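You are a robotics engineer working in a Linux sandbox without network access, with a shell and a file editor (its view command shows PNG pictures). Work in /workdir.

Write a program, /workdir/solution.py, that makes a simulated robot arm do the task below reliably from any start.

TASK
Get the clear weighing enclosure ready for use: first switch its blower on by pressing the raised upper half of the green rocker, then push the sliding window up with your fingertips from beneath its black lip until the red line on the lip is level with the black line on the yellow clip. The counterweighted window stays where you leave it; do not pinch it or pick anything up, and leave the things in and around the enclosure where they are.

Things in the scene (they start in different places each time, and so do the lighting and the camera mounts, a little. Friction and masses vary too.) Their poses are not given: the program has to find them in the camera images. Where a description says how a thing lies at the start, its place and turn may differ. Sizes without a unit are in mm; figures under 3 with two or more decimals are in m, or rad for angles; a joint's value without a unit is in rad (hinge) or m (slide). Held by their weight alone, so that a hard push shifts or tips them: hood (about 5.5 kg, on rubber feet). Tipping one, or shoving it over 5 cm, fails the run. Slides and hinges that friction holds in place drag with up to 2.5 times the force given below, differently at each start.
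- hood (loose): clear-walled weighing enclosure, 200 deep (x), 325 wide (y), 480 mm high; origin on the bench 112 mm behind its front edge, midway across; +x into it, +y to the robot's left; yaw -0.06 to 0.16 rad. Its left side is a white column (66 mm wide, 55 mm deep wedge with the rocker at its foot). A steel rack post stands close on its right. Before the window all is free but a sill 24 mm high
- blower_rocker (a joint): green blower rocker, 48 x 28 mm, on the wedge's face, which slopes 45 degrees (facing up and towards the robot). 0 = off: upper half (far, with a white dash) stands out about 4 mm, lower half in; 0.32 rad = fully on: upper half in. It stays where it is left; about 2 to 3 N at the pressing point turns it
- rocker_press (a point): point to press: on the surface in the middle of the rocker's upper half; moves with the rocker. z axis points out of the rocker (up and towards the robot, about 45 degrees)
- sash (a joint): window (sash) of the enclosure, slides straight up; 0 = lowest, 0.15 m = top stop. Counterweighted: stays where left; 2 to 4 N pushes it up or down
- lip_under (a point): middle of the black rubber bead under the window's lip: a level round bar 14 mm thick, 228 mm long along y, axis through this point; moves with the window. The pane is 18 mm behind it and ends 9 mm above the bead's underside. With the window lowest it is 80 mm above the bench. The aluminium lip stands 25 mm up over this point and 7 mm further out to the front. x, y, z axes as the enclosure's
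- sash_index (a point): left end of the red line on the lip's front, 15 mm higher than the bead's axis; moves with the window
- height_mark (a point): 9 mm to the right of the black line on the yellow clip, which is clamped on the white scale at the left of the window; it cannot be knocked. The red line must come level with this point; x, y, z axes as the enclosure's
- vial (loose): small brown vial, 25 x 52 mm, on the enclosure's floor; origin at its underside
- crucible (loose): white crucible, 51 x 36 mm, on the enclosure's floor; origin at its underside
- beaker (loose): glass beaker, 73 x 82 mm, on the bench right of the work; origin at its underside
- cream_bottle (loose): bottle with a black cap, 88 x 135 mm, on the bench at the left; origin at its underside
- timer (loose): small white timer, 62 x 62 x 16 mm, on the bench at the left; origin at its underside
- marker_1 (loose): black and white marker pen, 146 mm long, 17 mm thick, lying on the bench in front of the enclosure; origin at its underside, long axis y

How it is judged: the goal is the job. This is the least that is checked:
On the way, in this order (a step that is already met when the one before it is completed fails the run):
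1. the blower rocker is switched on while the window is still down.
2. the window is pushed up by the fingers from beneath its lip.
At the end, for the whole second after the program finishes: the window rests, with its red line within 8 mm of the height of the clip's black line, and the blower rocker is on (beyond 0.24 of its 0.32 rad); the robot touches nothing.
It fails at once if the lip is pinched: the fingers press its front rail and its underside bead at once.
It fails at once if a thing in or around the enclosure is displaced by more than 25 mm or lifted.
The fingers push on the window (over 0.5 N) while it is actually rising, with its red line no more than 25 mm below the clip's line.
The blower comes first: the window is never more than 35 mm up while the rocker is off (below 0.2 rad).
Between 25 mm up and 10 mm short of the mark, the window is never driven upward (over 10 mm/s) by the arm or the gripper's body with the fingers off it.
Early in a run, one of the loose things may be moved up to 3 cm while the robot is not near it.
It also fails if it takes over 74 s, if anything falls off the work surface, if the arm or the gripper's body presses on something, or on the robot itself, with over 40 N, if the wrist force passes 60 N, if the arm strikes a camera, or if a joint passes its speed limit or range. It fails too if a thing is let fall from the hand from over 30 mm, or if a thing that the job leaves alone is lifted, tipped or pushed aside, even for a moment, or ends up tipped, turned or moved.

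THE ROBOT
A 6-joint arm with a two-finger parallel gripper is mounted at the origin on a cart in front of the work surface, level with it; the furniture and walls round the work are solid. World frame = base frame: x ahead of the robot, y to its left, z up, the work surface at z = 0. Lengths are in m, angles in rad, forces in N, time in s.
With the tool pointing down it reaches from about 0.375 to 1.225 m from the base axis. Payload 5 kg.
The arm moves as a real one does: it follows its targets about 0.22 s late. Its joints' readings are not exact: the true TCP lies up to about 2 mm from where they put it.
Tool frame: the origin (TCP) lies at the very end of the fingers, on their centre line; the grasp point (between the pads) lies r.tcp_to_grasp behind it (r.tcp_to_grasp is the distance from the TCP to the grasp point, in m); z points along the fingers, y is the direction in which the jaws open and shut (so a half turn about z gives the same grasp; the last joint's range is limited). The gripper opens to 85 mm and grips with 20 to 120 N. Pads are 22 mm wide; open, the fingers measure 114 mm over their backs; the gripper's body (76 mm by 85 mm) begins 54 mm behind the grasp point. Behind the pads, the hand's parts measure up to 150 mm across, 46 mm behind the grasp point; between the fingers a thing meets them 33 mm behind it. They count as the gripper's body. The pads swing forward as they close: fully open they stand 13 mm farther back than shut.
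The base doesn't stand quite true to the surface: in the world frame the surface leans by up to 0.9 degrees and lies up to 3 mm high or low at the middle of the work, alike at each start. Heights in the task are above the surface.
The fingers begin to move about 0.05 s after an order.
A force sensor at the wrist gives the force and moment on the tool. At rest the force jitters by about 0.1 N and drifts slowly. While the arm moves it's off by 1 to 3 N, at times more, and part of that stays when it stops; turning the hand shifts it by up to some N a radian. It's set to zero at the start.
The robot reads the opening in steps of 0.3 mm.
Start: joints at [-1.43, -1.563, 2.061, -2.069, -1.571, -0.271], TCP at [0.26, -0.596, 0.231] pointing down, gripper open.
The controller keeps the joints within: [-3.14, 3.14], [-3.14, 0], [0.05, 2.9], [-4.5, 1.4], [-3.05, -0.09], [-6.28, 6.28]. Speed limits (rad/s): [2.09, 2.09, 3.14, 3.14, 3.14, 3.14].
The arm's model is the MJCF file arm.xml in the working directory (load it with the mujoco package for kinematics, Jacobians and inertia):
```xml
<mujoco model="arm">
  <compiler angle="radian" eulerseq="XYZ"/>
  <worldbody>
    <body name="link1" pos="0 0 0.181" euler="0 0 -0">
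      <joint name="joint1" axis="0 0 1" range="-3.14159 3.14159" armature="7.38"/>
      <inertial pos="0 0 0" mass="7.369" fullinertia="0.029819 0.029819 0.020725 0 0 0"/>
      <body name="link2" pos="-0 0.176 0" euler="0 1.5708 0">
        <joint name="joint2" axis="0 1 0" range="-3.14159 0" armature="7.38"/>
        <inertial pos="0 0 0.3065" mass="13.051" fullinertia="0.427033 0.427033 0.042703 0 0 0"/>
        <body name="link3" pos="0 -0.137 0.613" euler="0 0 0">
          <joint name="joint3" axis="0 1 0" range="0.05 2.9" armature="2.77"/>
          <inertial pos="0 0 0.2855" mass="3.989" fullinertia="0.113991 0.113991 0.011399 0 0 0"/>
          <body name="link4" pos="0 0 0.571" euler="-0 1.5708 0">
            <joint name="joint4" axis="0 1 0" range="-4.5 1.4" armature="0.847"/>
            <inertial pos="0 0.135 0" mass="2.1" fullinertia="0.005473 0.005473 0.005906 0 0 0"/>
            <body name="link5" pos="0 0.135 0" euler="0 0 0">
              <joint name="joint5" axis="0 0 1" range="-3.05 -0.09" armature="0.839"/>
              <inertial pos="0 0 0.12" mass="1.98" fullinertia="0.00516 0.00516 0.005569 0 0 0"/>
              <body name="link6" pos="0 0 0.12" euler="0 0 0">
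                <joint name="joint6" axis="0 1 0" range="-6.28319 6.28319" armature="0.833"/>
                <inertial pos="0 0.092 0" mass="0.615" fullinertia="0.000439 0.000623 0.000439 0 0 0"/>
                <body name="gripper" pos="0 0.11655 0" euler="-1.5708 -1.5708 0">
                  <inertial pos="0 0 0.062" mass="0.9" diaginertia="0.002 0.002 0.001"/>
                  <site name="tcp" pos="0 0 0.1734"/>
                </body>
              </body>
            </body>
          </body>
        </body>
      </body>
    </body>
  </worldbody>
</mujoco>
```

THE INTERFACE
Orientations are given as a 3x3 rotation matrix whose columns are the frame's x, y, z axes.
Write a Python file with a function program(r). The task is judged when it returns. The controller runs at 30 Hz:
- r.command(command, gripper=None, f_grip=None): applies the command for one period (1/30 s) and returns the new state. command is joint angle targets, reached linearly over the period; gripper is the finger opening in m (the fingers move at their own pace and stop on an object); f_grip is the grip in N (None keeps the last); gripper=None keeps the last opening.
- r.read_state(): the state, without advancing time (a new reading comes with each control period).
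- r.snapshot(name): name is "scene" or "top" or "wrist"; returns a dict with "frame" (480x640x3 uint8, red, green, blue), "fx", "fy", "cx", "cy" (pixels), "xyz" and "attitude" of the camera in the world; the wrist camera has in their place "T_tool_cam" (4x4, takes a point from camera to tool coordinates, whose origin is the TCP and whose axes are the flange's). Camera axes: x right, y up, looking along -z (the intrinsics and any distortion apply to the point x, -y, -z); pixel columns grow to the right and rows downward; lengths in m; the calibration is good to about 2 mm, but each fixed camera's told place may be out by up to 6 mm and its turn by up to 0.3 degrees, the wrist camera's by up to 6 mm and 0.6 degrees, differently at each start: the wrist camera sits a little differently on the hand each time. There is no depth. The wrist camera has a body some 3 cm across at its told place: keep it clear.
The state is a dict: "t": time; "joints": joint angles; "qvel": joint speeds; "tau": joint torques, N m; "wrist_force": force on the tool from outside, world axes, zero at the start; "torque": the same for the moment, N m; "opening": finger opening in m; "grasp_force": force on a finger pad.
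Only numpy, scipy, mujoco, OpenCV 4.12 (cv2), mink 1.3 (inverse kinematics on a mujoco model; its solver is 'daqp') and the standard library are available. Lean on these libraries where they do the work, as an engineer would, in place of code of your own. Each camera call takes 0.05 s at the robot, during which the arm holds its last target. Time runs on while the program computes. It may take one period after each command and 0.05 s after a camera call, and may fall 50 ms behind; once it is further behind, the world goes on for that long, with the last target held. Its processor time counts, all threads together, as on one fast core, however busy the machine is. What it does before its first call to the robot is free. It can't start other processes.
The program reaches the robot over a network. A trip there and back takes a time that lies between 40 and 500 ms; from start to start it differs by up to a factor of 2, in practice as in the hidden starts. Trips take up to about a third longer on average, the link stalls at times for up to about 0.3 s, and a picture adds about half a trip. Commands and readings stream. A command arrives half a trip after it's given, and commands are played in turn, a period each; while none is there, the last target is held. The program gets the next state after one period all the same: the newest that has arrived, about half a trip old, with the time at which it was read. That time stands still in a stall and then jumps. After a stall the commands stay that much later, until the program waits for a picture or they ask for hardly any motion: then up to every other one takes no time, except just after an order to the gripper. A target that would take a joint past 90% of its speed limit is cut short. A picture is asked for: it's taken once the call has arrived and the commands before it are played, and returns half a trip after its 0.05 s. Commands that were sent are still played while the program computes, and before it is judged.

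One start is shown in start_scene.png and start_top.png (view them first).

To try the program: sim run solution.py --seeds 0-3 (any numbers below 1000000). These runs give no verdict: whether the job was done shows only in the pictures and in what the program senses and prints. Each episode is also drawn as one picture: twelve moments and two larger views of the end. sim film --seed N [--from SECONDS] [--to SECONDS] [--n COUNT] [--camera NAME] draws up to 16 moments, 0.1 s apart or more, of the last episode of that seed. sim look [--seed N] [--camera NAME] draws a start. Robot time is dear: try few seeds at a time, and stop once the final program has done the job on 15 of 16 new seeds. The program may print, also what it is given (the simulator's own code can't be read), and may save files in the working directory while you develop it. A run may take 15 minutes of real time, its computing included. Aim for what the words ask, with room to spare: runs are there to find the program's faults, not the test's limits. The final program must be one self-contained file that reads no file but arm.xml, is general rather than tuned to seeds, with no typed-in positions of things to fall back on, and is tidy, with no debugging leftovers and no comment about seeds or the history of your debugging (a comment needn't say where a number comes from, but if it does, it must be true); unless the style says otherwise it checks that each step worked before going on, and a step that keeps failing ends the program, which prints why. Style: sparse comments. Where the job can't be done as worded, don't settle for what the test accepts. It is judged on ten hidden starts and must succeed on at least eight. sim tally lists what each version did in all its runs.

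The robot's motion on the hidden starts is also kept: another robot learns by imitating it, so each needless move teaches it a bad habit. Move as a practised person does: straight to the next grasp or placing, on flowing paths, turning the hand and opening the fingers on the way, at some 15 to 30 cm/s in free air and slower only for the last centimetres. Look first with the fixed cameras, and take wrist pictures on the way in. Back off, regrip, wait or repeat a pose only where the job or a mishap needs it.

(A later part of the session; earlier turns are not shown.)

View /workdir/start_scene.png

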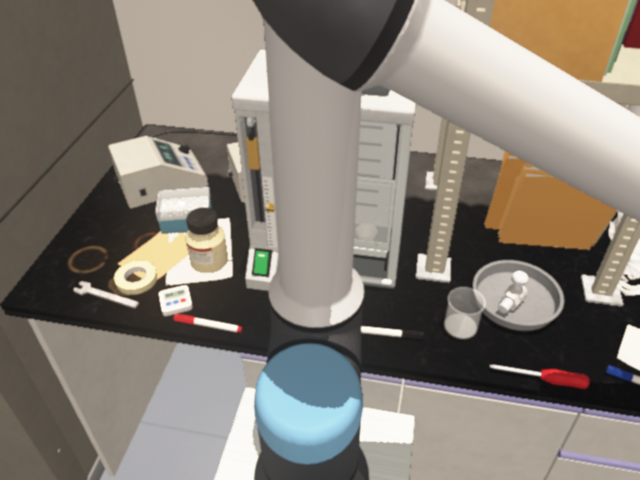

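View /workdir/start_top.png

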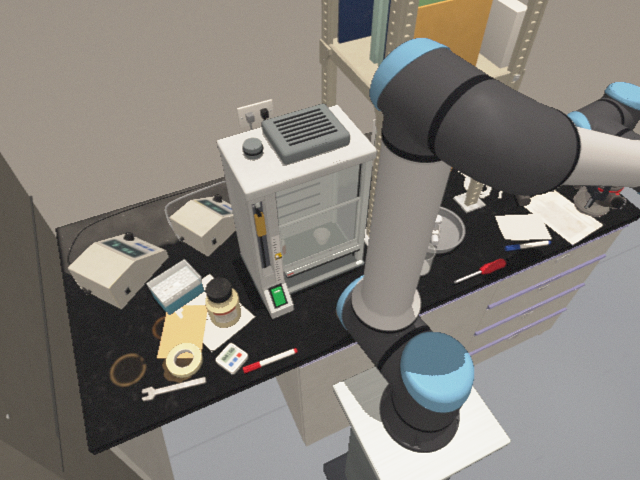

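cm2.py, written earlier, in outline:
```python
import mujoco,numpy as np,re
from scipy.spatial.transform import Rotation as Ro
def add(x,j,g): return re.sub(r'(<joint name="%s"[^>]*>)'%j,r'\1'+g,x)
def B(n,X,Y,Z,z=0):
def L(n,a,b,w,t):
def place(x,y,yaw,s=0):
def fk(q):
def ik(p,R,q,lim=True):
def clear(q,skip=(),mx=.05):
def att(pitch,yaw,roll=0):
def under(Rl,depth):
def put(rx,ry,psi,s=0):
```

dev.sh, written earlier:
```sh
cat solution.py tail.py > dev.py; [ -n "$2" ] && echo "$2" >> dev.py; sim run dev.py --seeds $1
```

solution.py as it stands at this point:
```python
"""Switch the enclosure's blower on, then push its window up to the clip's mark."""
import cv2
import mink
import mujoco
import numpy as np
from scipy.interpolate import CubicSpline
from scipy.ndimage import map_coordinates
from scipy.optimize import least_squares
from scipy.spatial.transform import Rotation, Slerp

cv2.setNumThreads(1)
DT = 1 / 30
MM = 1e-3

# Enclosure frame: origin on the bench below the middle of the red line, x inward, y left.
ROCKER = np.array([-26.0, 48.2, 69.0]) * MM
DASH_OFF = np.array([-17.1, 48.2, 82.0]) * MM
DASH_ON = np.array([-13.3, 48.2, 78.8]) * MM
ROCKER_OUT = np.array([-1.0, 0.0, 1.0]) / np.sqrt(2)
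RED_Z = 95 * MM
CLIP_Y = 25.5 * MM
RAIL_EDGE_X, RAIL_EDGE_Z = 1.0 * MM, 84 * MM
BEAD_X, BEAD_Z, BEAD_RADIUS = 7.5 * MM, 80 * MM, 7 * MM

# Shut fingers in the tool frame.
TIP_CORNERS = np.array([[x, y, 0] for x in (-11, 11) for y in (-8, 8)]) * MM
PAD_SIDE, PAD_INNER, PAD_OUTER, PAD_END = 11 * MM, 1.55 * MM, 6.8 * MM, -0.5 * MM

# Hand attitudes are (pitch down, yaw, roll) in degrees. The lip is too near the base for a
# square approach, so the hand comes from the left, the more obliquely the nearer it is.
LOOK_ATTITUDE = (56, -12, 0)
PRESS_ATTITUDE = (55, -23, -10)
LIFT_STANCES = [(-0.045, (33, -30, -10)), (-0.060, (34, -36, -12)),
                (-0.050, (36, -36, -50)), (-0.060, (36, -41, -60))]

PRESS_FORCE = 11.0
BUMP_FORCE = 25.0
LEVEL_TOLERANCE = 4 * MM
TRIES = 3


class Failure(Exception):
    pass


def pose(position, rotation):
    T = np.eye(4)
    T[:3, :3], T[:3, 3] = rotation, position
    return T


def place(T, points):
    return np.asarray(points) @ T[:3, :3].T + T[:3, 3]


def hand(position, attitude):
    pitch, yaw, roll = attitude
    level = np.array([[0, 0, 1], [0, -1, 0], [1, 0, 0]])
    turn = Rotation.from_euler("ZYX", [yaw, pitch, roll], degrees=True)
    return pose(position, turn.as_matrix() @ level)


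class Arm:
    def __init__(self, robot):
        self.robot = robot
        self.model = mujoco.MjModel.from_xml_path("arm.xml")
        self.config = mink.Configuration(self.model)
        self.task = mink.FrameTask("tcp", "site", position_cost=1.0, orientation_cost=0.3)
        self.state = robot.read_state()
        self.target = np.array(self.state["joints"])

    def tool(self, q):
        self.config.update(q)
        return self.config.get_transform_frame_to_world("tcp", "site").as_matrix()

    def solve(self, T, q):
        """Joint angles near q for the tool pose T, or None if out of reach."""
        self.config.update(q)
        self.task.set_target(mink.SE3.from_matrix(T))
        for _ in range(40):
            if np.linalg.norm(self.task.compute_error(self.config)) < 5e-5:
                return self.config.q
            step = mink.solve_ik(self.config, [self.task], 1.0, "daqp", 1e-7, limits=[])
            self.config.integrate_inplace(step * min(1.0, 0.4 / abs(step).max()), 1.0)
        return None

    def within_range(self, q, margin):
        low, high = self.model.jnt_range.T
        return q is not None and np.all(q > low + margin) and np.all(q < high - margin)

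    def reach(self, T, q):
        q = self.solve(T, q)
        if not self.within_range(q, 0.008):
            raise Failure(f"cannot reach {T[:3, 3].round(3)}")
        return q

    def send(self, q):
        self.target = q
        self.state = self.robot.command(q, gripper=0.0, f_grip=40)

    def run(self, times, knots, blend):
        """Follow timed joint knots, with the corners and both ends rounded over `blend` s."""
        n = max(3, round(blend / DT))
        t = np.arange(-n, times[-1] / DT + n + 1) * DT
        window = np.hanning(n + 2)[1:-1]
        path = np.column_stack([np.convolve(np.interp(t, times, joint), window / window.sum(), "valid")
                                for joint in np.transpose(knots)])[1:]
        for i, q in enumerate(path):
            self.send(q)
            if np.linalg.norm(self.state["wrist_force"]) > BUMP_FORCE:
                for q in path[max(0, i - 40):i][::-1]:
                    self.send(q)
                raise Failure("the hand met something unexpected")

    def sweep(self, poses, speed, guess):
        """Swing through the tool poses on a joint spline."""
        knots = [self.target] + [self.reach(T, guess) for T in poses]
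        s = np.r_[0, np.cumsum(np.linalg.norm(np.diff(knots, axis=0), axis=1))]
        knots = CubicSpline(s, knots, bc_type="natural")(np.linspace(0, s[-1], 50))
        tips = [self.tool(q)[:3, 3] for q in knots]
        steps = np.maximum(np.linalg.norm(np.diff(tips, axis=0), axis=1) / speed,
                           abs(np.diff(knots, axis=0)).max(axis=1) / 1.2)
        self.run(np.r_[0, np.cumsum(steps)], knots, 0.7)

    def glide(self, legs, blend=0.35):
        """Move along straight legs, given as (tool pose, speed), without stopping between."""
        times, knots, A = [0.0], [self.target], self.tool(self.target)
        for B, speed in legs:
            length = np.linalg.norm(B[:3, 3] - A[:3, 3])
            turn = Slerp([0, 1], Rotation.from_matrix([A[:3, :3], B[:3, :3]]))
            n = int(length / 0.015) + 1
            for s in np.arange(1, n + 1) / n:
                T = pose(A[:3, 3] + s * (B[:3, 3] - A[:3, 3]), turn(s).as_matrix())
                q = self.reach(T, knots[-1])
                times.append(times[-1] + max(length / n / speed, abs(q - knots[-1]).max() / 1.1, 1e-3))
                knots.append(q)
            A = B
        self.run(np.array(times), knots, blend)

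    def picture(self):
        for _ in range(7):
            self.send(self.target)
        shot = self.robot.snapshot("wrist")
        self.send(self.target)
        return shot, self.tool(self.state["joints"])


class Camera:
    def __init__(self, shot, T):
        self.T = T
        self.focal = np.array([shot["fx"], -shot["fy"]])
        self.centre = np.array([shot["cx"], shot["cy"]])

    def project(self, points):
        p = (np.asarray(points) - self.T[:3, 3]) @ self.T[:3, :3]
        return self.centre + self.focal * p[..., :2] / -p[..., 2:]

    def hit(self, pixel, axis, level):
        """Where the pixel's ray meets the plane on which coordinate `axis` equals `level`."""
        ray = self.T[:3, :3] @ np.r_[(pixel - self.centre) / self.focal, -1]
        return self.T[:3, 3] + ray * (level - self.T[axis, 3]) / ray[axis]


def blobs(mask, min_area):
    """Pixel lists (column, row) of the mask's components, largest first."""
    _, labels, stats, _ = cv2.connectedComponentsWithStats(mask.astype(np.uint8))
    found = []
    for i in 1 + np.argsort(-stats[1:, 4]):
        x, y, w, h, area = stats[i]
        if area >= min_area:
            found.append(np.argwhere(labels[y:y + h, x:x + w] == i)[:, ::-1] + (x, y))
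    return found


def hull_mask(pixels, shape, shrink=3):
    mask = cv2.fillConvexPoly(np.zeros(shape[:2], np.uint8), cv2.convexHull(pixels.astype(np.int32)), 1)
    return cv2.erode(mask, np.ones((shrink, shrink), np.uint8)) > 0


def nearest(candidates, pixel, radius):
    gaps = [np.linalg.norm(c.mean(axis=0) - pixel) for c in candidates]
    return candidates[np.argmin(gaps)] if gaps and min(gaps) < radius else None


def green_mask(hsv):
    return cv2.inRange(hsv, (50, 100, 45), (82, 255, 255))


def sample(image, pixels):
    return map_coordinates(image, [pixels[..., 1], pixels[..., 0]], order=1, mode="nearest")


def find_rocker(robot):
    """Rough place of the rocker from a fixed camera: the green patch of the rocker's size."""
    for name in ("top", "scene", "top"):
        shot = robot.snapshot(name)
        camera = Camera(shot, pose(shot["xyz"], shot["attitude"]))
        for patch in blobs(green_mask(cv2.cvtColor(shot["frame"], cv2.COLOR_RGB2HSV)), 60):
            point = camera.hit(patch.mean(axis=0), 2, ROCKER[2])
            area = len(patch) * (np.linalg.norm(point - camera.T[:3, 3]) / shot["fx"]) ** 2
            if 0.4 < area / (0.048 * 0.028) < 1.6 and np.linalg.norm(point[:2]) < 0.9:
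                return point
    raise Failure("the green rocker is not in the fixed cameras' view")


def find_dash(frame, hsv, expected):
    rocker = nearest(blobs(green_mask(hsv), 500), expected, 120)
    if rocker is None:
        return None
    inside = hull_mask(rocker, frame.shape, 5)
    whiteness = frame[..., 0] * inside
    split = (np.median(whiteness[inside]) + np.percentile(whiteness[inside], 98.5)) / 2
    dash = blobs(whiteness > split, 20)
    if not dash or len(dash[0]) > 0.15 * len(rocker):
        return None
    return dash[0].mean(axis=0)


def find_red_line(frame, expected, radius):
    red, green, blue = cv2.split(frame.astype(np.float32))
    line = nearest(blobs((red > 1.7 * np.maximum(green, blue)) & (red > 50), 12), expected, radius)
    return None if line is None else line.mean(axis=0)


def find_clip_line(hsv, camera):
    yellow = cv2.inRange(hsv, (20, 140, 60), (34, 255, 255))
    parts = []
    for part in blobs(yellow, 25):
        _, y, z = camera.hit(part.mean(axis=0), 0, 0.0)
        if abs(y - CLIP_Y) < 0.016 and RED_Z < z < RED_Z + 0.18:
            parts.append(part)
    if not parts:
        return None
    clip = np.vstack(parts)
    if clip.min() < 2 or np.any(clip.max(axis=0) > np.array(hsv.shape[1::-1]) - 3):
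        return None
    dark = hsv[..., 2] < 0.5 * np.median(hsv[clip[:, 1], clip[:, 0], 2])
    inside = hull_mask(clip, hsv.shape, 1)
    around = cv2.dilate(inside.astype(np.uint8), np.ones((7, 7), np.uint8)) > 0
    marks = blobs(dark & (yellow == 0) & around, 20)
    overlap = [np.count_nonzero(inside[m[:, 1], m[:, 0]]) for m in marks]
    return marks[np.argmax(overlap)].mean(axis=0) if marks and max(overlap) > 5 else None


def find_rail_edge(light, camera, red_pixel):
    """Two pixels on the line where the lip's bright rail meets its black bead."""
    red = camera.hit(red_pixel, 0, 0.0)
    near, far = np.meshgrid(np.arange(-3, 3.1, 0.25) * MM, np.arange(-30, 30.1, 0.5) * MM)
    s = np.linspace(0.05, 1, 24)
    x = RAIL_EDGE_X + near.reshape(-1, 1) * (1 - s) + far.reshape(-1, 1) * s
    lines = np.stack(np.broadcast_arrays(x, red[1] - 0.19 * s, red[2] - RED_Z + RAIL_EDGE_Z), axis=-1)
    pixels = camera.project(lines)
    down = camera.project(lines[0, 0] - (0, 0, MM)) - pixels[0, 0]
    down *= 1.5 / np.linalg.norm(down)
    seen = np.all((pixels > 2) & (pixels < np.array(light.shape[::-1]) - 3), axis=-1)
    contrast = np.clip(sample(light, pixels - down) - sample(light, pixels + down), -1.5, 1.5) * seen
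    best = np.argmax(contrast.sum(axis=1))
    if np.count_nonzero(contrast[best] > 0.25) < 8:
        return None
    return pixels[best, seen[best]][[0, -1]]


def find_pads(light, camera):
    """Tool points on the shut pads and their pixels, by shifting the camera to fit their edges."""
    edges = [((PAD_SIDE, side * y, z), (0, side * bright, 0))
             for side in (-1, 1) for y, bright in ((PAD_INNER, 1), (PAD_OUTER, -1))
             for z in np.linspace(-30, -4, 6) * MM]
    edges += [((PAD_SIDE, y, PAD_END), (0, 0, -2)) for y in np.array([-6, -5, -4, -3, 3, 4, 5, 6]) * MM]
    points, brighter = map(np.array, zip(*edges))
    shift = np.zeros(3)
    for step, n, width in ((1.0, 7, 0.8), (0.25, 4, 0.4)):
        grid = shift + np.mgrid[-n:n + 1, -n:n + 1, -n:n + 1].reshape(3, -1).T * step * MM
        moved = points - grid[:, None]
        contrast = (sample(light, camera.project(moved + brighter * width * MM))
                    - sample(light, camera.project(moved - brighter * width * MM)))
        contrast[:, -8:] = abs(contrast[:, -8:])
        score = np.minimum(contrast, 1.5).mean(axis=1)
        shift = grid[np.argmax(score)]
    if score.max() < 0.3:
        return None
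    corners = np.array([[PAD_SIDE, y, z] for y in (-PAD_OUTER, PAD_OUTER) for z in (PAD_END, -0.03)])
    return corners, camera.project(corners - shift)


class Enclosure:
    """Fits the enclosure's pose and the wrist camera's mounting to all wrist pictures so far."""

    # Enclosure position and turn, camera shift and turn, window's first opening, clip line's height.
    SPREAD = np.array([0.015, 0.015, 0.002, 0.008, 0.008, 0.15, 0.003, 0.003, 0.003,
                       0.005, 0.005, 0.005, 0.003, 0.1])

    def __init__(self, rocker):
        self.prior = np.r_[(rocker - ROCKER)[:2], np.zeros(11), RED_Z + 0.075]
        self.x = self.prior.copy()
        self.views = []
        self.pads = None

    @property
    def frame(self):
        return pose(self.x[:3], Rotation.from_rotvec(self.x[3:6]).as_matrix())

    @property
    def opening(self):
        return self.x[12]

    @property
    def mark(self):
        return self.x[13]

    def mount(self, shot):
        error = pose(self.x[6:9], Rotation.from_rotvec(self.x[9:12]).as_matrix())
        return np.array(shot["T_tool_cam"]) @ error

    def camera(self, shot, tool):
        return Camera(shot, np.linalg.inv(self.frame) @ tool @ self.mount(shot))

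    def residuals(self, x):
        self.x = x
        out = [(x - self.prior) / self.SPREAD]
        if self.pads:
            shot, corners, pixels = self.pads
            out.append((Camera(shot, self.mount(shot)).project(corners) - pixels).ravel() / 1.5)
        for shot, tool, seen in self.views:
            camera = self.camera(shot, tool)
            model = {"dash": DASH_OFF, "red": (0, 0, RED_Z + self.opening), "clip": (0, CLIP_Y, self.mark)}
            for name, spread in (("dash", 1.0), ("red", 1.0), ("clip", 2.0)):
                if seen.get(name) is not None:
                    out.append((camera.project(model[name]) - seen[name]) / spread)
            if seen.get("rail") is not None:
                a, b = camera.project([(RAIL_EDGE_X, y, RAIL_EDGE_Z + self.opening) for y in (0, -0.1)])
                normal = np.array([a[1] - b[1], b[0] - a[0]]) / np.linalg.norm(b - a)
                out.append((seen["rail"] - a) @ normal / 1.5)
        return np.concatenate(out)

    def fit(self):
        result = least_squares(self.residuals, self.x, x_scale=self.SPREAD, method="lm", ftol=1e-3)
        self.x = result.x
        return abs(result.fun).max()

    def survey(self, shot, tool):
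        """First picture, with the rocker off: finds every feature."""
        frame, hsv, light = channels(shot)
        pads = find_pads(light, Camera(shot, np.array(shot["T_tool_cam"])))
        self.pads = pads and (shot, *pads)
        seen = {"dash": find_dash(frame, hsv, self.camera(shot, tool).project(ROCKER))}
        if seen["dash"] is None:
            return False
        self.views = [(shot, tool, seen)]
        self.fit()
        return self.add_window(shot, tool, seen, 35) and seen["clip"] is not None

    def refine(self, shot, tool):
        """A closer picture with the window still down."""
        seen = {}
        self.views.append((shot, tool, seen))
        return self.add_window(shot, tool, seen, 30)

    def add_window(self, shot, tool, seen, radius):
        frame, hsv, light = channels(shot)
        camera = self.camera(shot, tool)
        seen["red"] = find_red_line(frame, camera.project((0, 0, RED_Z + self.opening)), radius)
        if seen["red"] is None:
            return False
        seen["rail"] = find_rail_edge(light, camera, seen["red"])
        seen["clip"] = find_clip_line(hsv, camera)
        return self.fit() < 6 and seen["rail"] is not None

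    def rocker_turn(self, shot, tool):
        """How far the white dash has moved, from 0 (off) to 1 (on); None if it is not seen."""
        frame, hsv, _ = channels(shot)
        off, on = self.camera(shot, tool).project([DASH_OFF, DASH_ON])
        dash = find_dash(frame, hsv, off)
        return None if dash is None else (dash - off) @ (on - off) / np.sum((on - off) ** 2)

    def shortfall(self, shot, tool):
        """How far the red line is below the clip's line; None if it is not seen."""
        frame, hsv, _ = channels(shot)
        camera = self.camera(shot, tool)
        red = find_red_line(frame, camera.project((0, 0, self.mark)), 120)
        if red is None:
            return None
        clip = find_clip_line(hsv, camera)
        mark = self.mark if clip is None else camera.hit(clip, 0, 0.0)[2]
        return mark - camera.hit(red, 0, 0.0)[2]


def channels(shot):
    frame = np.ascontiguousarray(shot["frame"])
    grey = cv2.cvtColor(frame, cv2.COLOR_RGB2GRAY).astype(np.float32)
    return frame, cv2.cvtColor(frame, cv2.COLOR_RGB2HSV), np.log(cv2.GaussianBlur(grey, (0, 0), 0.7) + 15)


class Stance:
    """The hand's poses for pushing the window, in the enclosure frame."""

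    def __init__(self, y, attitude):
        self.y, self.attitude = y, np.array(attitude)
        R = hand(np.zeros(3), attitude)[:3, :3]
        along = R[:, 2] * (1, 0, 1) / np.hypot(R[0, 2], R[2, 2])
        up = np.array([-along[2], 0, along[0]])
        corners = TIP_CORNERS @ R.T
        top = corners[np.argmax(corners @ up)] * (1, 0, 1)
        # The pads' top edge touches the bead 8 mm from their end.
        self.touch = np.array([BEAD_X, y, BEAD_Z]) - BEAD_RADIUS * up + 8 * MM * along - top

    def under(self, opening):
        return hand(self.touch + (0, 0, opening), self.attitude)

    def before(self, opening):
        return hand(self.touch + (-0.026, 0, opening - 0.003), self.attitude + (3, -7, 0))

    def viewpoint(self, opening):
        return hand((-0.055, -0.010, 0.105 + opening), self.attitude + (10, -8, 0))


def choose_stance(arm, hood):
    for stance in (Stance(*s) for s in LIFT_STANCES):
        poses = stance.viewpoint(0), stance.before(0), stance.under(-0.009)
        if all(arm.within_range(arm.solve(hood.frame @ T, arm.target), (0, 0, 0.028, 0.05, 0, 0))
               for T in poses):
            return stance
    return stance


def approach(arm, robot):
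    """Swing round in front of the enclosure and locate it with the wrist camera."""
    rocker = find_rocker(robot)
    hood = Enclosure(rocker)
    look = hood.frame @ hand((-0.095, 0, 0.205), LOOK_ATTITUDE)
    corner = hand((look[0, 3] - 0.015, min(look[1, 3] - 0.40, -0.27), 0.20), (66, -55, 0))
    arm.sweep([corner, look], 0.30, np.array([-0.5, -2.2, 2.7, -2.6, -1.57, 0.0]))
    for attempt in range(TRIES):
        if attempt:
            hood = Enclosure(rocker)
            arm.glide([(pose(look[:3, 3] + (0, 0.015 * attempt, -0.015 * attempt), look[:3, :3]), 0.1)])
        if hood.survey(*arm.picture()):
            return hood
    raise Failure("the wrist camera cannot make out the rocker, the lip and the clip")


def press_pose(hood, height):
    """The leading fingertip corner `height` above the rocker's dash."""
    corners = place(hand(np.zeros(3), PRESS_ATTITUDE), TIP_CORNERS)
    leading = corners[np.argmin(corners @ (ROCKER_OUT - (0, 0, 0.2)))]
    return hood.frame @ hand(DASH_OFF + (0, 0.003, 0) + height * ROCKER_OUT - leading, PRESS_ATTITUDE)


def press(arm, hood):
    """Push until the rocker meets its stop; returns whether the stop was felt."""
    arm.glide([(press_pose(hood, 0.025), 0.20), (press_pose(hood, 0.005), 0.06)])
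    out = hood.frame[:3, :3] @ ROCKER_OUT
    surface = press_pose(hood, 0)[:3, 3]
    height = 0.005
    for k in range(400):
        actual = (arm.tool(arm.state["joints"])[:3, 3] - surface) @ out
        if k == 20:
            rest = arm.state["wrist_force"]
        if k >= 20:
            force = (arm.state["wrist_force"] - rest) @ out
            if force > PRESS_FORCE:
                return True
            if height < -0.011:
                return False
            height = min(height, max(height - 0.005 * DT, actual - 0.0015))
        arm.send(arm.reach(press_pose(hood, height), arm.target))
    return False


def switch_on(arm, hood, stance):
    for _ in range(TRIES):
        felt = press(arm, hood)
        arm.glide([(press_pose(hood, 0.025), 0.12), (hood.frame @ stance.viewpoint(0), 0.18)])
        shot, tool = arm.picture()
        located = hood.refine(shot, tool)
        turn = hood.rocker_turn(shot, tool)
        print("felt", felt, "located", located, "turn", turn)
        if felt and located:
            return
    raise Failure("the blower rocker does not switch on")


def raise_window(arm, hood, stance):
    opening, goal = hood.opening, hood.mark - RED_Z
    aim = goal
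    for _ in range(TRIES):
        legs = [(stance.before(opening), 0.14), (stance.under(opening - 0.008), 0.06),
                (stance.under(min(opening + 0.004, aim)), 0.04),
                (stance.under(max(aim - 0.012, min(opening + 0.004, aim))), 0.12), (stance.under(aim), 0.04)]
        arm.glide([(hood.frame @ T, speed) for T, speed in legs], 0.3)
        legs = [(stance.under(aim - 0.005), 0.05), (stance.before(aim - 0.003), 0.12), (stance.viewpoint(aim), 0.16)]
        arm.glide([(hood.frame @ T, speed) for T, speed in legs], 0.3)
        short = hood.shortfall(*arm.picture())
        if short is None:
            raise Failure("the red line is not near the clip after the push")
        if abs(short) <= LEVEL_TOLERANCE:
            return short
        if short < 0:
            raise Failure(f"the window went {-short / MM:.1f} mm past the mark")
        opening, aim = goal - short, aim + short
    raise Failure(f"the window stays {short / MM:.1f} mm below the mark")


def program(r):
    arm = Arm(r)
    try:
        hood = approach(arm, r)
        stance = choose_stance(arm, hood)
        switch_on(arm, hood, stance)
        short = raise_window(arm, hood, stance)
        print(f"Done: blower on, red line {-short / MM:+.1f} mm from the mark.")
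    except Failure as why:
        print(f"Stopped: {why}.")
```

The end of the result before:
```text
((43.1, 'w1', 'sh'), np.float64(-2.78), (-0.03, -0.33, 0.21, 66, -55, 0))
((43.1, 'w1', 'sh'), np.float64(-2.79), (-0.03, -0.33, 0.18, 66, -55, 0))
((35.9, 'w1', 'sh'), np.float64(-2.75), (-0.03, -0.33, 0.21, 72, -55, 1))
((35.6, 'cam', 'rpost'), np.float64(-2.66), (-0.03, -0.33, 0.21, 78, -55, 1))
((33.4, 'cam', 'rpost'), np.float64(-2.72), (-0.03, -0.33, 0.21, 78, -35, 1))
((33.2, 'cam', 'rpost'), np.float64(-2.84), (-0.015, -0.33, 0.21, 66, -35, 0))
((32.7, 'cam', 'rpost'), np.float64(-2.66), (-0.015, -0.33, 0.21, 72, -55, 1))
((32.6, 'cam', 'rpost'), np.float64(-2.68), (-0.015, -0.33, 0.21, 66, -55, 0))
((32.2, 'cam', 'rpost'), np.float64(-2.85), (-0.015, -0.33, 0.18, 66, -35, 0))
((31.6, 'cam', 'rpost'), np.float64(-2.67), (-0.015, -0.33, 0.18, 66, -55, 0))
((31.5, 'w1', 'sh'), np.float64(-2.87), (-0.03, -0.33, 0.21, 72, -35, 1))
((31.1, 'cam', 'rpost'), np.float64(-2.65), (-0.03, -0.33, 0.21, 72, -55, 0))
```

```bash
cd /workdir; python - <<'E'
s=open('solution.py').read()
s=s.replace("(look[0, 3] - 0.015, min(look[1, 3] - 0.40, -0.27), 0.20), (66, -55, 0)","look[:3, 3] + (-0.015, -0.33, 0.005), (72, -55, 0)")
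a=s.index('            model = {"dash"');b=s.index("        return np.concatenate(out)")
s=s[:a]+'''            for name, point in (("dash", DASH_OFF), ("red", (0, 0, RED_Z + self.opening))):
                if seen.get(name) is not None:
                    out.append(camera.project(point) - seen[name])
            for name, x, z in (("rail", RAIL_EDGE_X, RAIL_EDGE_Z + self.opening), ("clip", 0, self.mark)):
                if seen.get(name) is not None:
                    a, b = camera.project([(x, 0, z), (x, -0.1, z)])
                    normal = np.array([a[1] - b[1], b[0] - a[0]]) / np.linalg.norm(b - a)
                    out.append(np.atleast_1d((seen[name] - a) @ normal) / 1.5)
'''+s[b:]
open('solution.py','w').write(s)
E
cat > an.py <<'E'
import pickle,sys,cv2,numpy as np,glob
from cm2 import fk,Ro
np.set_printoptions(precision=1,suppress=True,linewidth=200)
fs=sys.argv[2:] or sorted(glob.glob('d/r_*'))[-1:];rows=[]
for f in fs:
    log,shots,H=pickle.load(open(f,'rb'));x=H[-1];Rh=Ro.from_rotvec(x[3:6]).as_matrix()
    w=[c['frame'] for n,c,k in shots if n=='wrist'];rows.append(np.hstack((w+[w[0]*0]*3)[:3]))
    if int(sys.argv[1]):
        print([k for n,c,k in shots])
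        for i,(q,s) in list(enumerate(log))[::int(sys.argv[1])]:
            print(i,'%.2f'%s['t'],(fk(q)[0]-x[:3])@Rh*1e3,(fk(s['joints'])[0]-x[:3])@Rh*1e3,s['wrist_force']@Rh,round(s['grasp_force'],1))
cv2.imwrite('a.png',np.vstack(rows)[...,::-1])
E
bash dev.sh 3; python an.py 2
```

View /workdir/a.png

```text
seed 3: ran (14.42 s)
  peaks (forces smoothed over 0.04 s; joint_speed as a share of its limit): {'wrist_N': 14.11, 'joint_speed': 0.43}
  printed:
    fit 0.9 [481.2, 158.1, 0.0, -0.1, -0.0, -3.8, -1.2, 2.8, -2.5, 0.7, 0.4, -0.0, 0.0, 170.0] [] True
    fit 0.9 [484.7, 159.3, 0.3, 0.0, 0.0, 73.9, -1.2, 2.7, -2.8, 0.6, 0.2, -0.1, 0.4, 174.1] [] True
    fit 1.8 [482.2, 157.0, 3.1, 1.0, -1.3, 64.9, -2.4, 3.1, -3.2, -2.5, -8.8, -1.5, 3.1, 175.1] [] True
    felt True located True turn 1.247530997334548
    Done: blower on, red line -3.4 mm from the mark.
    d/r_214600783.pkl
seed 3 drawn, picture: /workdir/pics/film_6_3.png
1 run
[0, 107, 254, 370]
0 0.16 [-270.  -736.5  229.3] [-270.  -736.5  229.3] [-0.1  0.1  0. ] 0.0
2 0.22 [-269.9 -736.5  229.3] [-270.  -736.5  229.2] [0.1 0.1 0.1] 0.0
4 0.28 [-269.6 -735.8  229.4] [-270.  -736.5  229.3] [-0.1 -0.2 -0.3] 0.0
6 0.36 [-268.4 -733.8  229.9] [-270.  -736.5  229.3] [-0.  -0.2 -0.1] 0.0
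8 0.42 [-266.  -729.6  230.8] [-269.9 -736.5  229.3] [-0.   0.1 -0.3] 0.0
10 0.49 [-261.9 -722.6  232.3] [-269.7 -736.1  229.4] [-0.2 -0.8  0. ] 0.0
12 0.56 [-256.3 -712.3  234.2] [-269.1 -735.1  229.6] [-0.4 -0.8  0.2] 0.0
14 0.62 [-249.2 -699.   236.5] [-267.8 -732.8  230.1] [-0.7 -0.9  0.1] 0.0
16 0.69 [-241.4 -683.3  238.9] [-265.4 -728.6  231. ] [-0.3 -1.3 -0.5] 0.0
18 0.76 [-233.2 -666.   241. ] [-261.7 -722.1  232.2] [-1.1 -1.3 -0.9] 0.0
20 0.82 [-225.1 -647.8  242.7] [-256.7 -713.   234. ] [ 0.   0.  -1.9] 0.0
22 0.88 [-217.3 -629.4  243.9] [-252.1 -704.6  235.6] [ 0.7 -0.5 -0.8] 0.0
24 0.96 [-210.  -610.8  244.6] [-243.4 -687.7  238.2] [-0.2 -0.5 -0.7] 0.0
26 1.02 [-203.  -592.1  244.9] [-235.9 -672.2  240.3] [-0.4  0.5 -0.4] 0.0
28 1.08 [-196.3 -573.2  244.6] [-229.2 -657.6  241.8] [ 0.2 -1.4 -2.1] 0.0
30 1.15 [-189.9 -554.2  243.8] [-221.5 -640.3  243.3] [-0.5 -0.1 -0.7] 0.0
32 1.23 [-183.9 -535.2  242.5] [-213.2 -620.   244.4] [-0.3 -0.8 -0.5] 0.0
34 1.28 [-178.1 -516.1  240.8] [-206.9 -603.9  244.8] [ 0.4 -0.5 -0.7] 0.0
36 1.36 [-172.6 -497.   238.6] [-199.2 -583.   244.8] [-0.4 -1.5  1. ] 0.0
38 1.43 [-167.3 -477.9  236.1] [-192.6 -564.1  244.3] [ 1.  -0.3  0.7] 0.0
40 1.48 [-162.1 -458.7  233.1] [-187.1 -547.6  243.4] [ 1.  -0.5 -1.5] 0.0
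42 1.55 [-157.1 -439.6  229.9] [-181.1 -528.5  242. ] [ 0.3 -1.8 -0.8] 0.0
44 1.62 [-152.3 -420.6  226.3] [-175.3 -509.5  240.2] [-0.5 -0.2  0.8] 0.0
46 1.69 [-147.5 -401.5  222.6] [-169.1 -488.   237.6] [1.8 0.6 1. ] 0.0
48 1.76 [-142.7 -382.5  218.8] [-163.8 -468.8  234.8] [ 0.4 -1.   0.8] 0.0
50 1.82 [-137.9 -363.5  215. ] [-158.6 -449.7  231.8] [-0.1 -0.6  0. ] 0.0
52 1.88 [-133.1 -344.5  211.3] [-154.8 -435.4  229.3] [ 0.6 -1.1 -1.9] 0.0
54 1.95 [-128.2 -325.5  207.8] [-149.2 -414.   225.3] [ 0.5 -2.5 -0.4] 0.0
56 2.02 [-123.2 -306.4  204.5] [-144.3 -394.9  221.7] [-0.6  1.3  0.3] 0.0
58 2.09 [-118.3 -287.4  201.6] [-138.8 -373.5  217.5] [-0.7 -0.4 -0.1] 0.0
60 2.15 [-113.4 -268.2  199.2] [-134.5 -356.9  214.2] [-1.1  0.2  0.3] 0.0
62 2.22 [-108.7 -249.   197.2] [-129.6 -338.   210.6] [-0.2  0.  -0. ] 0.0
64 2.28 [-104.2 -229.6  195.7] [-124.6 -319.   207.3] [ 0.9  0.1 -0.5] 0.0
66 2.35 [ -99.9 -210.2  194.6] [-119.7 -300.   204.2] [ 0.4  1.2 -0.8] 0.0
68 2.42 [ -96.1 -190.6  194. ] [-114.8 -280.9  201.6] [-1.  -0.6  1.7] 0.0
70 2.48 [ -92.8 -170.9  193.7] [-110.1 -261.8  199.3] [-1.  -0.7 -1.2] 0.0
72 2.53 [ -90.  -151.2  193.8] [-106.6 -247.4  197.9] [-1.  -0.4  0.2] 0.0
74 2.62 [ -87.9 -131.3  194.3] [-101.2 -223.2  196. ] [-0.8  0.5 -2.4] 0.0
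76 2.69 [ -86.5 -111.4  195. ] [ -96.8 -201.3  194.9] [ 0.7 -0.  -2.3] 0.0
78 2.76 [-85.8 -91.4 195.9] [ -93.3 -181.7  194.5] [0.1 0.5 0.1] 0.0
80 2.82 [-86.  -71.7 197. ] [ -90.7 -164.5  194.4] [-0.4  0.5 -1.1] 0.0
82 2.89 [-87.  -53.  198.1] [ -88.  -142.2  194.5] [-1.5  0.6 -1.7] 0.0
84 2.96 [-88.5 -36.2 199.2] [ -86.4 -122.4  195. ] [-0.1 -0.3 -1.7] 0.0
86 3.02 [-90.3 -22.2 200.2] [ -85.4 -102.6  195.7] [-1.  -0.4 -0.7] 0.0
88 3.08 [-92.  -11.8 201. ] [-85.2 -85.7 196.5] [-3.4  0.5 -1.9] 0.0
90 3.16 [-93.3  -4.9 201.5] [-85.9 -65.  197.6] [-2.1  1.4 -1.6] 0.0
92 3.22 [-94.   -1.1 201.8] [-86.9 -50.3 198.4] [-1.5 -0.6 -0.5] 0.0
94 3.29 [-94.3   0.6 202. ] [-88.6 -34.2 199.4] [-1.6  0.7 -1.5] 0.0
96 3.35 [-94.4   1.  202. ] [-90.  -24.  200.1] [-1.8  0.5 -1.6] 0.0
98 3.41 [-94.4   1.1 202. ] [-91.2 -16.1 200.7] [-1.8  0.9 -0.8] 0.0
100 3.49 [-94.4   1.1 202. ] [-92.6  -8.3 201.2] [-1.5  0.5 -0.4] 0.0
102 3.56 [-94.4   1.1 202. ] [-93.3  -4.5 201.5] [-2.1  1.1 -0.5] 0.0
104 3.62 [-94.4   1.1 202. ] [-93.8  -2.1 201.7] [-1.7  0.2 -1.2] 0.0
106 3.68 [-94.4   1.1 202. ] [-94.   -0.9 201.8] [-1.6  0.2 -0.9] 0.0
108 3.94 [-94.4   1.1 202. ] [-94.4   0.9 202. ] [-1.7  0.6 -0.9] 0.0
110 4.01 [-94.2   1.3 201.6] [-94.4   0.9 202. ] [-1.5  0.4 -0.8] 0.0
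112 4.08 [-92.8   2.4 198.8] [-94.4   1.  202. ] [-1.8  0.5 -0.9] 0.0
114 4.14 [-89.5   5.  192.2] [-94.4   1.  202. ] [-1.5  0.4 -0.8] 0.0
116 4.21 [-84.8   9.1 182.3] [-94.2   1.2 201.7] [-1.4  0.4 -0.6] 0.0
118 4.28 [-79.6  13.8 171.1] [-93.4   1.8 200.3] [-1.7  0.1 -0.1] 0.0
120 4.34 [-74.3  18.5 159.8] [-91.9   2.9 197.6] [-2.3 -1.  -0.4] 0.0
122 4.42 [-69.1  23.2 148.5] [-88.6   5.4 191.6] [-1.7  0.5  0.1] 0.0
124 4.48 [-63.9  28.  137.2] [-84.7   8.5 184. ] [-1.7  0.6  0.2] 0.0
126 4.55 [-58.7  32.7 125.9] [-80.2  12.2 175. ] [-1.5  1.2 -0.1] 0.0
128 4.61 [-53.5  37.4 114.6] [-75.9  15.8 166.3] [-1.2  0.6 -0.5] 0.0
130 4.68 [-48.5  41.7 103.9] [-70.3  20.7 154.5] [-1.2 -0.2 -0.5] 0.0
132 4.75 [-44.2  44.9  95.2] [-65.2  25.2 143.7] [-1.   0.3 -1.1] 0.0
134 4.82 [-40.7  46.6  89.5] [-60.1  29.8 132.7] [-1.8  1.2 -1.4] 0.0
136 4.88 [-37.7  47.   85.9] [-55.1  34.3 121.9] [-1.3  1.6 -1.5] 0.0
138 4.95 [-34.9  47.   83. ] [-50.5  38.3 111.9] [-2.6  1.  -1.8] 0.0
140 5.01 [-32.3  47.   80.4] [-46.9  41.1 104.3] [-0.7  0.5 -1.5] 0.0
142 5.08 [-30.4  47.   78.5] [-42.9  43.6  96.5] [-0.8 -0.2 -1.2] 0.0
144 5.12 [-29.4  47.   77.5] [-40.8  44.6  93. ] [-0.9  0.1 -1.4] 0.0
146 5.22 [-29.2  47.   77.3] [-36.7  45.9  86.9] [-1.6 -0.2 -1.4] 0.0
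148 5.28 [-29.2  47.   77.3] [-34.3  46.4  83.6] [-1.2  0.2 -2. ] 0.0
150 5.35 [-29.2  47.   77.3] [-32.4  46.6  81.2] [-0.8  0.3 -1.2] 0.0
152 5.42 [-29.2  47.   77.3] [-31.1  46.8  79.6] [-1.3  0.2 -1. ] 0.0
154 5.48 [-29.2  47.   77.3] [-30.3  46.9  78.7] [-1.3  0.  -0.9] 0.0
156 5.55 [-29.2  47.   77.3] [-29.8  46.9  78. ] [-1.  -0.  -1.3] 0.0
158 5.62 [-29.2  47.   77.3] [-29.6  47.   77.7] [-1.   0.2 -1.2] 0.0
160 5.68 [-29.2  47.   77.3] [-29.4  47.   77.5] [-1.2  0.2 -1. ] 0.0
162 5.75 [-29.2  47.   77.3] [-29.3  47.   77.4] [-1.   0.3 -0.8] 0.0
164 5.82 [-29.2  47.   77.3] [-29.3  47.   77.3] [-0.9  0.2 -0.8] 0.0
166 5.87 [-29.2  47.   77.3] [-29.2  47.   77.3] [-0.9  0.2 -0.9] 0.0
168 5.94 [-29.2  47.   77.3] [-29.2  47.   77.3] [-1.   0.3 -1.1] 0.0
170 6.01 [-29.  47.  77.] [-29.2  47.   77.3] [-1.1  0.3 -1. ] 0.0
172 6.08 [-28.7  47.   76.8] [-29.2  47.   77.3] [-1.2  0.2 -1.1] 0.0
174 6.15 [-28.5  47.   76.6] [-29.2  47.   77.3] [-1.1  0.3 -1. ] 0.0
176 6.22 [-28.3  47.   76.3] [-29.1  47.   77.2] [-1.4  0.2 -0.7] 0.0
178 6.28 [-28.   47.   76.1] [-29.   47.   77.1] [-1.1  0.2 -1. ] 0.0
180 6.35 [-27.8  47.1  75.9] [-28.8  47.   76.9] [-1.1  0.6 -1. ] 0.0
182 6.42 [-27.7  47.1  75.7] [-28.6  47.1  76.7] [-1.   0.4 -1. ] 0.0
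184 6.48 [-27.4  47.1  75.5] [-28.4  47.1  76.4] [-1.3  0.3 -0.6] 0.0
186 6.53 [-27.2  47.1  75.3] [-28.2  47.   76.3] [-1.5  0.4 -0.5] 0.0
188 6.62 [-27.   47.1  75.1] [-27.9  47.1  76. ] [-1.1  0.6 -0.4] 0.0
190 6.67 [-26.8  47.1  74.9] [-27.8  47.1  75.8] [-1.3  0.5 -0.4] 0.0
192 6.74 [-26.6  47.1  74.7] [-27.6  47.1  75.6] [-1.2  0.5 -0.5] 0.0
194 6.81 [-26.4  47.1  74.5] [-27.4  47.1  75.4] [-1.4  0.6 -0.4] 0.0
196 6.88 [-26.2  47.1  74.3] [-27.1  47.1  75.2] [-1.5  0.4 -0.8] 0.0
198 6.95 [-26.   47.1  74.1] [-26.9  47.1  75. ] [-1.7  0.6 -0.8] 0.0
200 7.02 [-25.8  47.1  73.8] [-26.7  47.1  74.8] [-1.6  0.2 -0.5] 0.0
202 7.08 [-25.5  47.1  73.6] [-26.5  47.1  74.6] [-1.7  0.1 -0.6] 0.0
204 7.15 [-25.4  47.1  73.4] [-26.3  47.1  74.4] [-1.6  0.2 -0.7] 0.2
206 7.19 [-25.2  47.1  73.2] [-26.2  47.1  74.2] [-2.4  0.2  0.1] 0.5
208 7.28 [-25.   47.1  73.1] [-25.9  47.1  74. ] [-4.   0.2  2.4] 2.0
210 7.32 [-24.8  47.1  72.8] [-25.8  47.1  73.9] [-5.3  0.6  3.3] 2.7
212 7.42 [-24.8  47.1  72.8] [-25.5  47.1  73.7] [-6.6  0.9  6.1] 4.1
214 7.48 [-24.5  47.1  72.6] [-25.2  47.1  73.6] [-6.5  0.8  7.3] 4.4
216 7.54 [-24.3  47.1  72.3] [-25.   47.1  73.5] [-6.2  0.7  8.2] 4.7
218 7.62 [-24.1  47.1  72.2] [-24.7  47.1  73.4] [-6.2  0.7  9.3] 5.0
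220 7.68 [-24.1  47.1  72.2] [-24.5  47.1  73.3] [-6.2  0.9 10.6] 5.4
222 7.74 [-24.8  47.1  72.9] [-24.2  47.1  73.3] [-5.9  0.7 11.5] 5.7
224 7.82 [-27.1  47.1  75.3] [-23.9  47.1  73.2] [-5.6  0.7 12.7] 6.1
226 7.88 [-31.3  47.   79.6] [-23.7  47.1  73.2] [-5.2  0.8 12.8] 6.1
228 7.93 [-36.5  46.3  84.8] [-23.9  47.2  73.3] [-3.3  0.6  9.8] 4.4
230 8.01 [-41.   43.   89.3] [-25.1  47.1  73.8] [-1.2  0.1 -1.4] 0.0
232 8.08 [-44.1  35.7  92.6] [-27.6  47.   75.9] [-0.7  0.4 -1.2] 0.0
234 8.14 [-46.3  25.2  95.1] [-30.3  46.7  78.6] [-1.4  0.2 -1.2] 0.0
236 8.22 [-48.1  13.7  97.4] [-34.4  45.1  82.8] [-2.1  0.6 -1.2] 0.0
238 8.28 [-49.9   3.2  99.6] [-37.8  41.6  86.5] [-1.8  1.1  0. ] 0.0
240 8.34 [-51.2  -4.2 101.3] [-40.5  36.5  89.3] [-1.6 -0.2 -0. ] 0.0
242 8.41 [-51.9  -7.6 102.1] [-43.   28.7  92. ] [-1.6 -0.6 -0.4] 0.0
244 8.47 [-52.1  -8.3 102.2] [-45.2  19.8  94.4] [-1.2  0.1 -0.2] 0.0
246 8.55 [-52.1  -8.4 102.2] [-47.4  10.3  96.7] [-0.6 -0.1 -1.4] 0.0
248 8.61 [-52.1  -8.4 102.2] [-48.8   4.3  98.3] [-1.  -0.  -1.4] 0.0
250 8.68 [-52.1  -8.4 102.2] [-50.1  -1.1  99.8] [-1.  -0.  -0.7] 0.0
252 8.74 [-52.1  -8.4 102.2] [-50.9  -3.7 100.6] [-1.4  0.7 -1.5] 0.0
254 8.98 [-52.1  -8.4 102.2] [-51.9  -7.7 102. ] [-0.4  0.  -1.3] 0.0
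256 9.06 [-52.   -8.4 102.2] [-52.   -8.  102.1] [-0.9  0.6 -1.4] 0.0
258 9.12 [-51.4  -9.1 101.3] [-52.   -8.2 102.2] [-0.8  0.2 -1.3] 0.0
260 9.19 [-49.5 -11.5  98.6] [-52.1  -8.3 102.2] [-1.   0.3 -1.2] 0.0
262 9.27 [-46.4 -15.5  94.1] [-52.   -8.4 102.1] [-1.2  0.4 -1.1] 0.0
264 9.32 [-42.9 -20.3  88.8] [-51.8  -8.7 101.9] [-1.4  0.3 -0.9] 0.0
266 9.38 [-39.5 -25.1  83.5] [-51.   -9.6 100.9] [-1.7  0.5 -0.9] 0.0
268 9.45 [-36.  -30.   78.2] [-49.3 -11.5  98.8] [-1.9  0.1 -0.1] 0.0
270 9.53 [-32.4 -34.9  72.8] [-46.2 -15.2  94.6] [-1.3  0.2  0.2] 0.0
272 9.59 [-28.9 -39.6  67.6] [-43.5 -18.4  90.8] [-1.6  0.  -0.2] 0.0
274 9.66 [-25.3 -43.1  63.5] [-40.3 -22.5  86.1] [-1.4  0.3 -0.6] 0.0
276 9.73 [-21.5 -44.6  61.1] [-36.4 -27.5  80.5] [-0.8 -0.5 -0.8] 0.0
278 9.79 [-17.6 -44.9  60. ] [-33.3 -31.5  76.1] [-1.5  0.8 -1.2] 0.0
280 9.87 [-13.7 -44.9  59.3] [-29.4 -36.1  70.8] [-0.9  0.2 -1.3] 0.0
282 9.93 [ -9.8 -44.9  58.6] [-26.  -39.2  67. ] [-1.6 -0.6 -0.7] 0.0
284 9.99 [ -5.9 -44.9  57.8] [-22.9 -41.2  64.4] [-1.  -0.1 -2.7] 0.0
286 10.06 [ -2.5 -45.   57.6] [-19.3 -42.7  62.2] [-1.   0.8 -1.8] 0.0
288 10.13 [ -0.4 -45.   58.4] [-15.2 -43.7  60.4] [-1.5  0.2 -1. ] 0.0
290 10.19 [  0.3 -45.   60.5] [-11.9 -44.1  59.4] [-1.   0.3 -1.5] 0.0
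292 10.27 [  0.4 -45.   63.1] [ -8.  -44.5  58.5] [-0.5 -0.9 -1.3] 0.0
294 10.33 [  0.4 -45.   66. ] [ -5.  -44.7  58.4] [-1.5 -0.5 -1.6] 0.0
296 10.40 [  0.4 -45.   70.1] [ -3.  -44.9  59.1] [-1.1  0.5 -2.2] 0.0
298 10.47 [  0.5 -45.   76.2] [ -1.6 -45.   60.6] [-1.8  0.1 -1.7] 0.0
300 10.53 [  0.5 -45.   83.8] [ -0.8 -45.   62.4] [-1.5  0.3 -1.8] 0.2
302 10.59 [  0.5 -45.   91.7] [ -0.4 -45.   65.1] [-4.2 -0.  -5.1] 2.2
304 10.67 [  0.5 -45.   99.7] [ -0.2 -45.1  69.6] [-6.5 -0.6 -5.7] 3.0
306 10.72 [  0.5 -45.  107.7] [ -0.1 -45.1  74.2] [-6.9 -0.7 -6.1] 3.4
308 10.80 [  0.5 -45.  115.7] [  0.  -45.1  81.3] [-9.4 -1.1 -5. ] 3.8
310 10.87 [  0.5 -45.  123.2] [  0.1 -45.1  88.3] [-9.7 -2.4 -5.3] 4.0
312 10.93 [  0.4 -45.  129. ] [  0.1 -45.2  95.7] [-10.1  -3.2  -4.4] 4.1
314 10.99 [  0.4 -45.  132.9] [  0.2 -45.2 102.4] [-9.6 -4.1 -4.8] 4.1
316 11.07 [  0.4 -45.  135.8] [  0.2 -45.2 110.8] [-9.4 -4.4 -5. ] 3.9
318 11.08 [  0.4 -45.  138.3] [  0.2 -45.2 112.6] [-9.1 -4.3 -5.4] 3.8
320 11.20 [  0.4 -45.  140.4] [  0.3 -45.1 123.6] [-5.4 -1.6 -3.8] 2.6
322 11.27 [  0.4 -45.  141.5] [  0.3 -45.1 128.1] [-5.8 -2.8 -4.5] 2.4
324 11.33 [  0.4 -45.  141.8] [  0.2 -45.1 131.5] [-5.  -2.9 -4.3] 2.3
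326 11.40 [  0.4 -45.  141.8] [  0.2 -45.1 134.4] [-4.4 -3.  -4.6] 2.1
328 11.46 [  0.4 -45.  141.8] [  0.1 -45.2 136.5] [-4.6 -3.3 -4.3] 2.0
330 11.53 [  0.4 -45.  141.2] [  0.1 -45.2 138.6] [-4.2 -3.1 -3.9] 1.9
332 11.60 [ -0.1 -45.  139.7] [  0.1 -45.2 139.8] [-3.7 -3.5 -4. ] 1.8
334 11.67 [ -2.5 -45.  137.7] [  0.1 -45.2 140.5] [-3.5 -3.3 -4. ] 1.7
336 11.73 [ -7.8 -44.9 136.3] [  0.1 -45.1 140.7] [-2.9 -1.9 -3.6] 1.4
338 11.79 [-15.  -44.8 135.9] [ -0.1 -45.  140.3] [-1.8 -0.4 -1.7] 0.3
340 11.87 [-21.8 -43.9 137. ] [ -1.2 -45.  139.3] [ 0.   0.2 -1.9] 0.0
342 11.93 [-27.1 -41.6 140.3] [ -3.9 -45.  138. ] [ 0.6  0.3 -1.3] 0.0
344 12.00 [-31.  -37.9 145.6] [ -8.1 -44.9 137. ] [-0.5  0.5 -2.2] 0.0
346 12.04 [-34.6 -33.7 151.4] [-11.2 -44.6 136.8] [-1.  -0.1 -2. ] 0.0
348 12.13 [-38.1 -29.4 157.4] [-18.1 -43.  138. ] [-0.1  0.3 -1.4] 0.0
350 12.20 [-41.8 -25.1 163.5] [-22.8 -40.8 140.7] [-1.5 -0.2 -1.4] 0.0
352 12.26 [-45.4 -20.7 169.7] [-26.5 -38.3 144.1] [-1.1  0.2 -0.4] 0.0
354 12.32 [-49.2 -16.3 175.9] [-30.4 -34.9 148.8] [-0.6  0.2 -1. ] 0.0
356 12.40 [-52.4 -12.6 181.2] [-34.7 -30.6 154.8] [-0.7  0.2 -0.6] 0.0
358 12.47 [-54.4 -10.6 184.2] [-38.3 -26.6 160.5] [-1.3 -0.1 -2. ] 0.0
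360 12.53 [-55.  -10.  185.1] [-42.  -22.4 166.3] [-0.9 -0.4 -0.5] 0.0
362 12.59 [-55.  -10.  185.1] [-45.1 -19.  171.2] [-1.2  0.8 -1.7] 0.0
364 12.67 [-55.  -10.  185.1] [-48.5 -15.4 176.6] [-1.   0.6 -0.3] 0.0
366 12.72 [-55.  -10.  185.1] [-50.6 -13.5 179.7] [-0.7  1.1 -0.5] 0.0
368 12.79 [-55.  -10.  185.1] [-52.3 -12.  182. ] [-1.2  0.5 -0.3] 0.0
370 13.05 [-55.  -10.  185.1] [-54.7 -10.2 184.8] [-0.8  0.3 -1.5] 0.0
```

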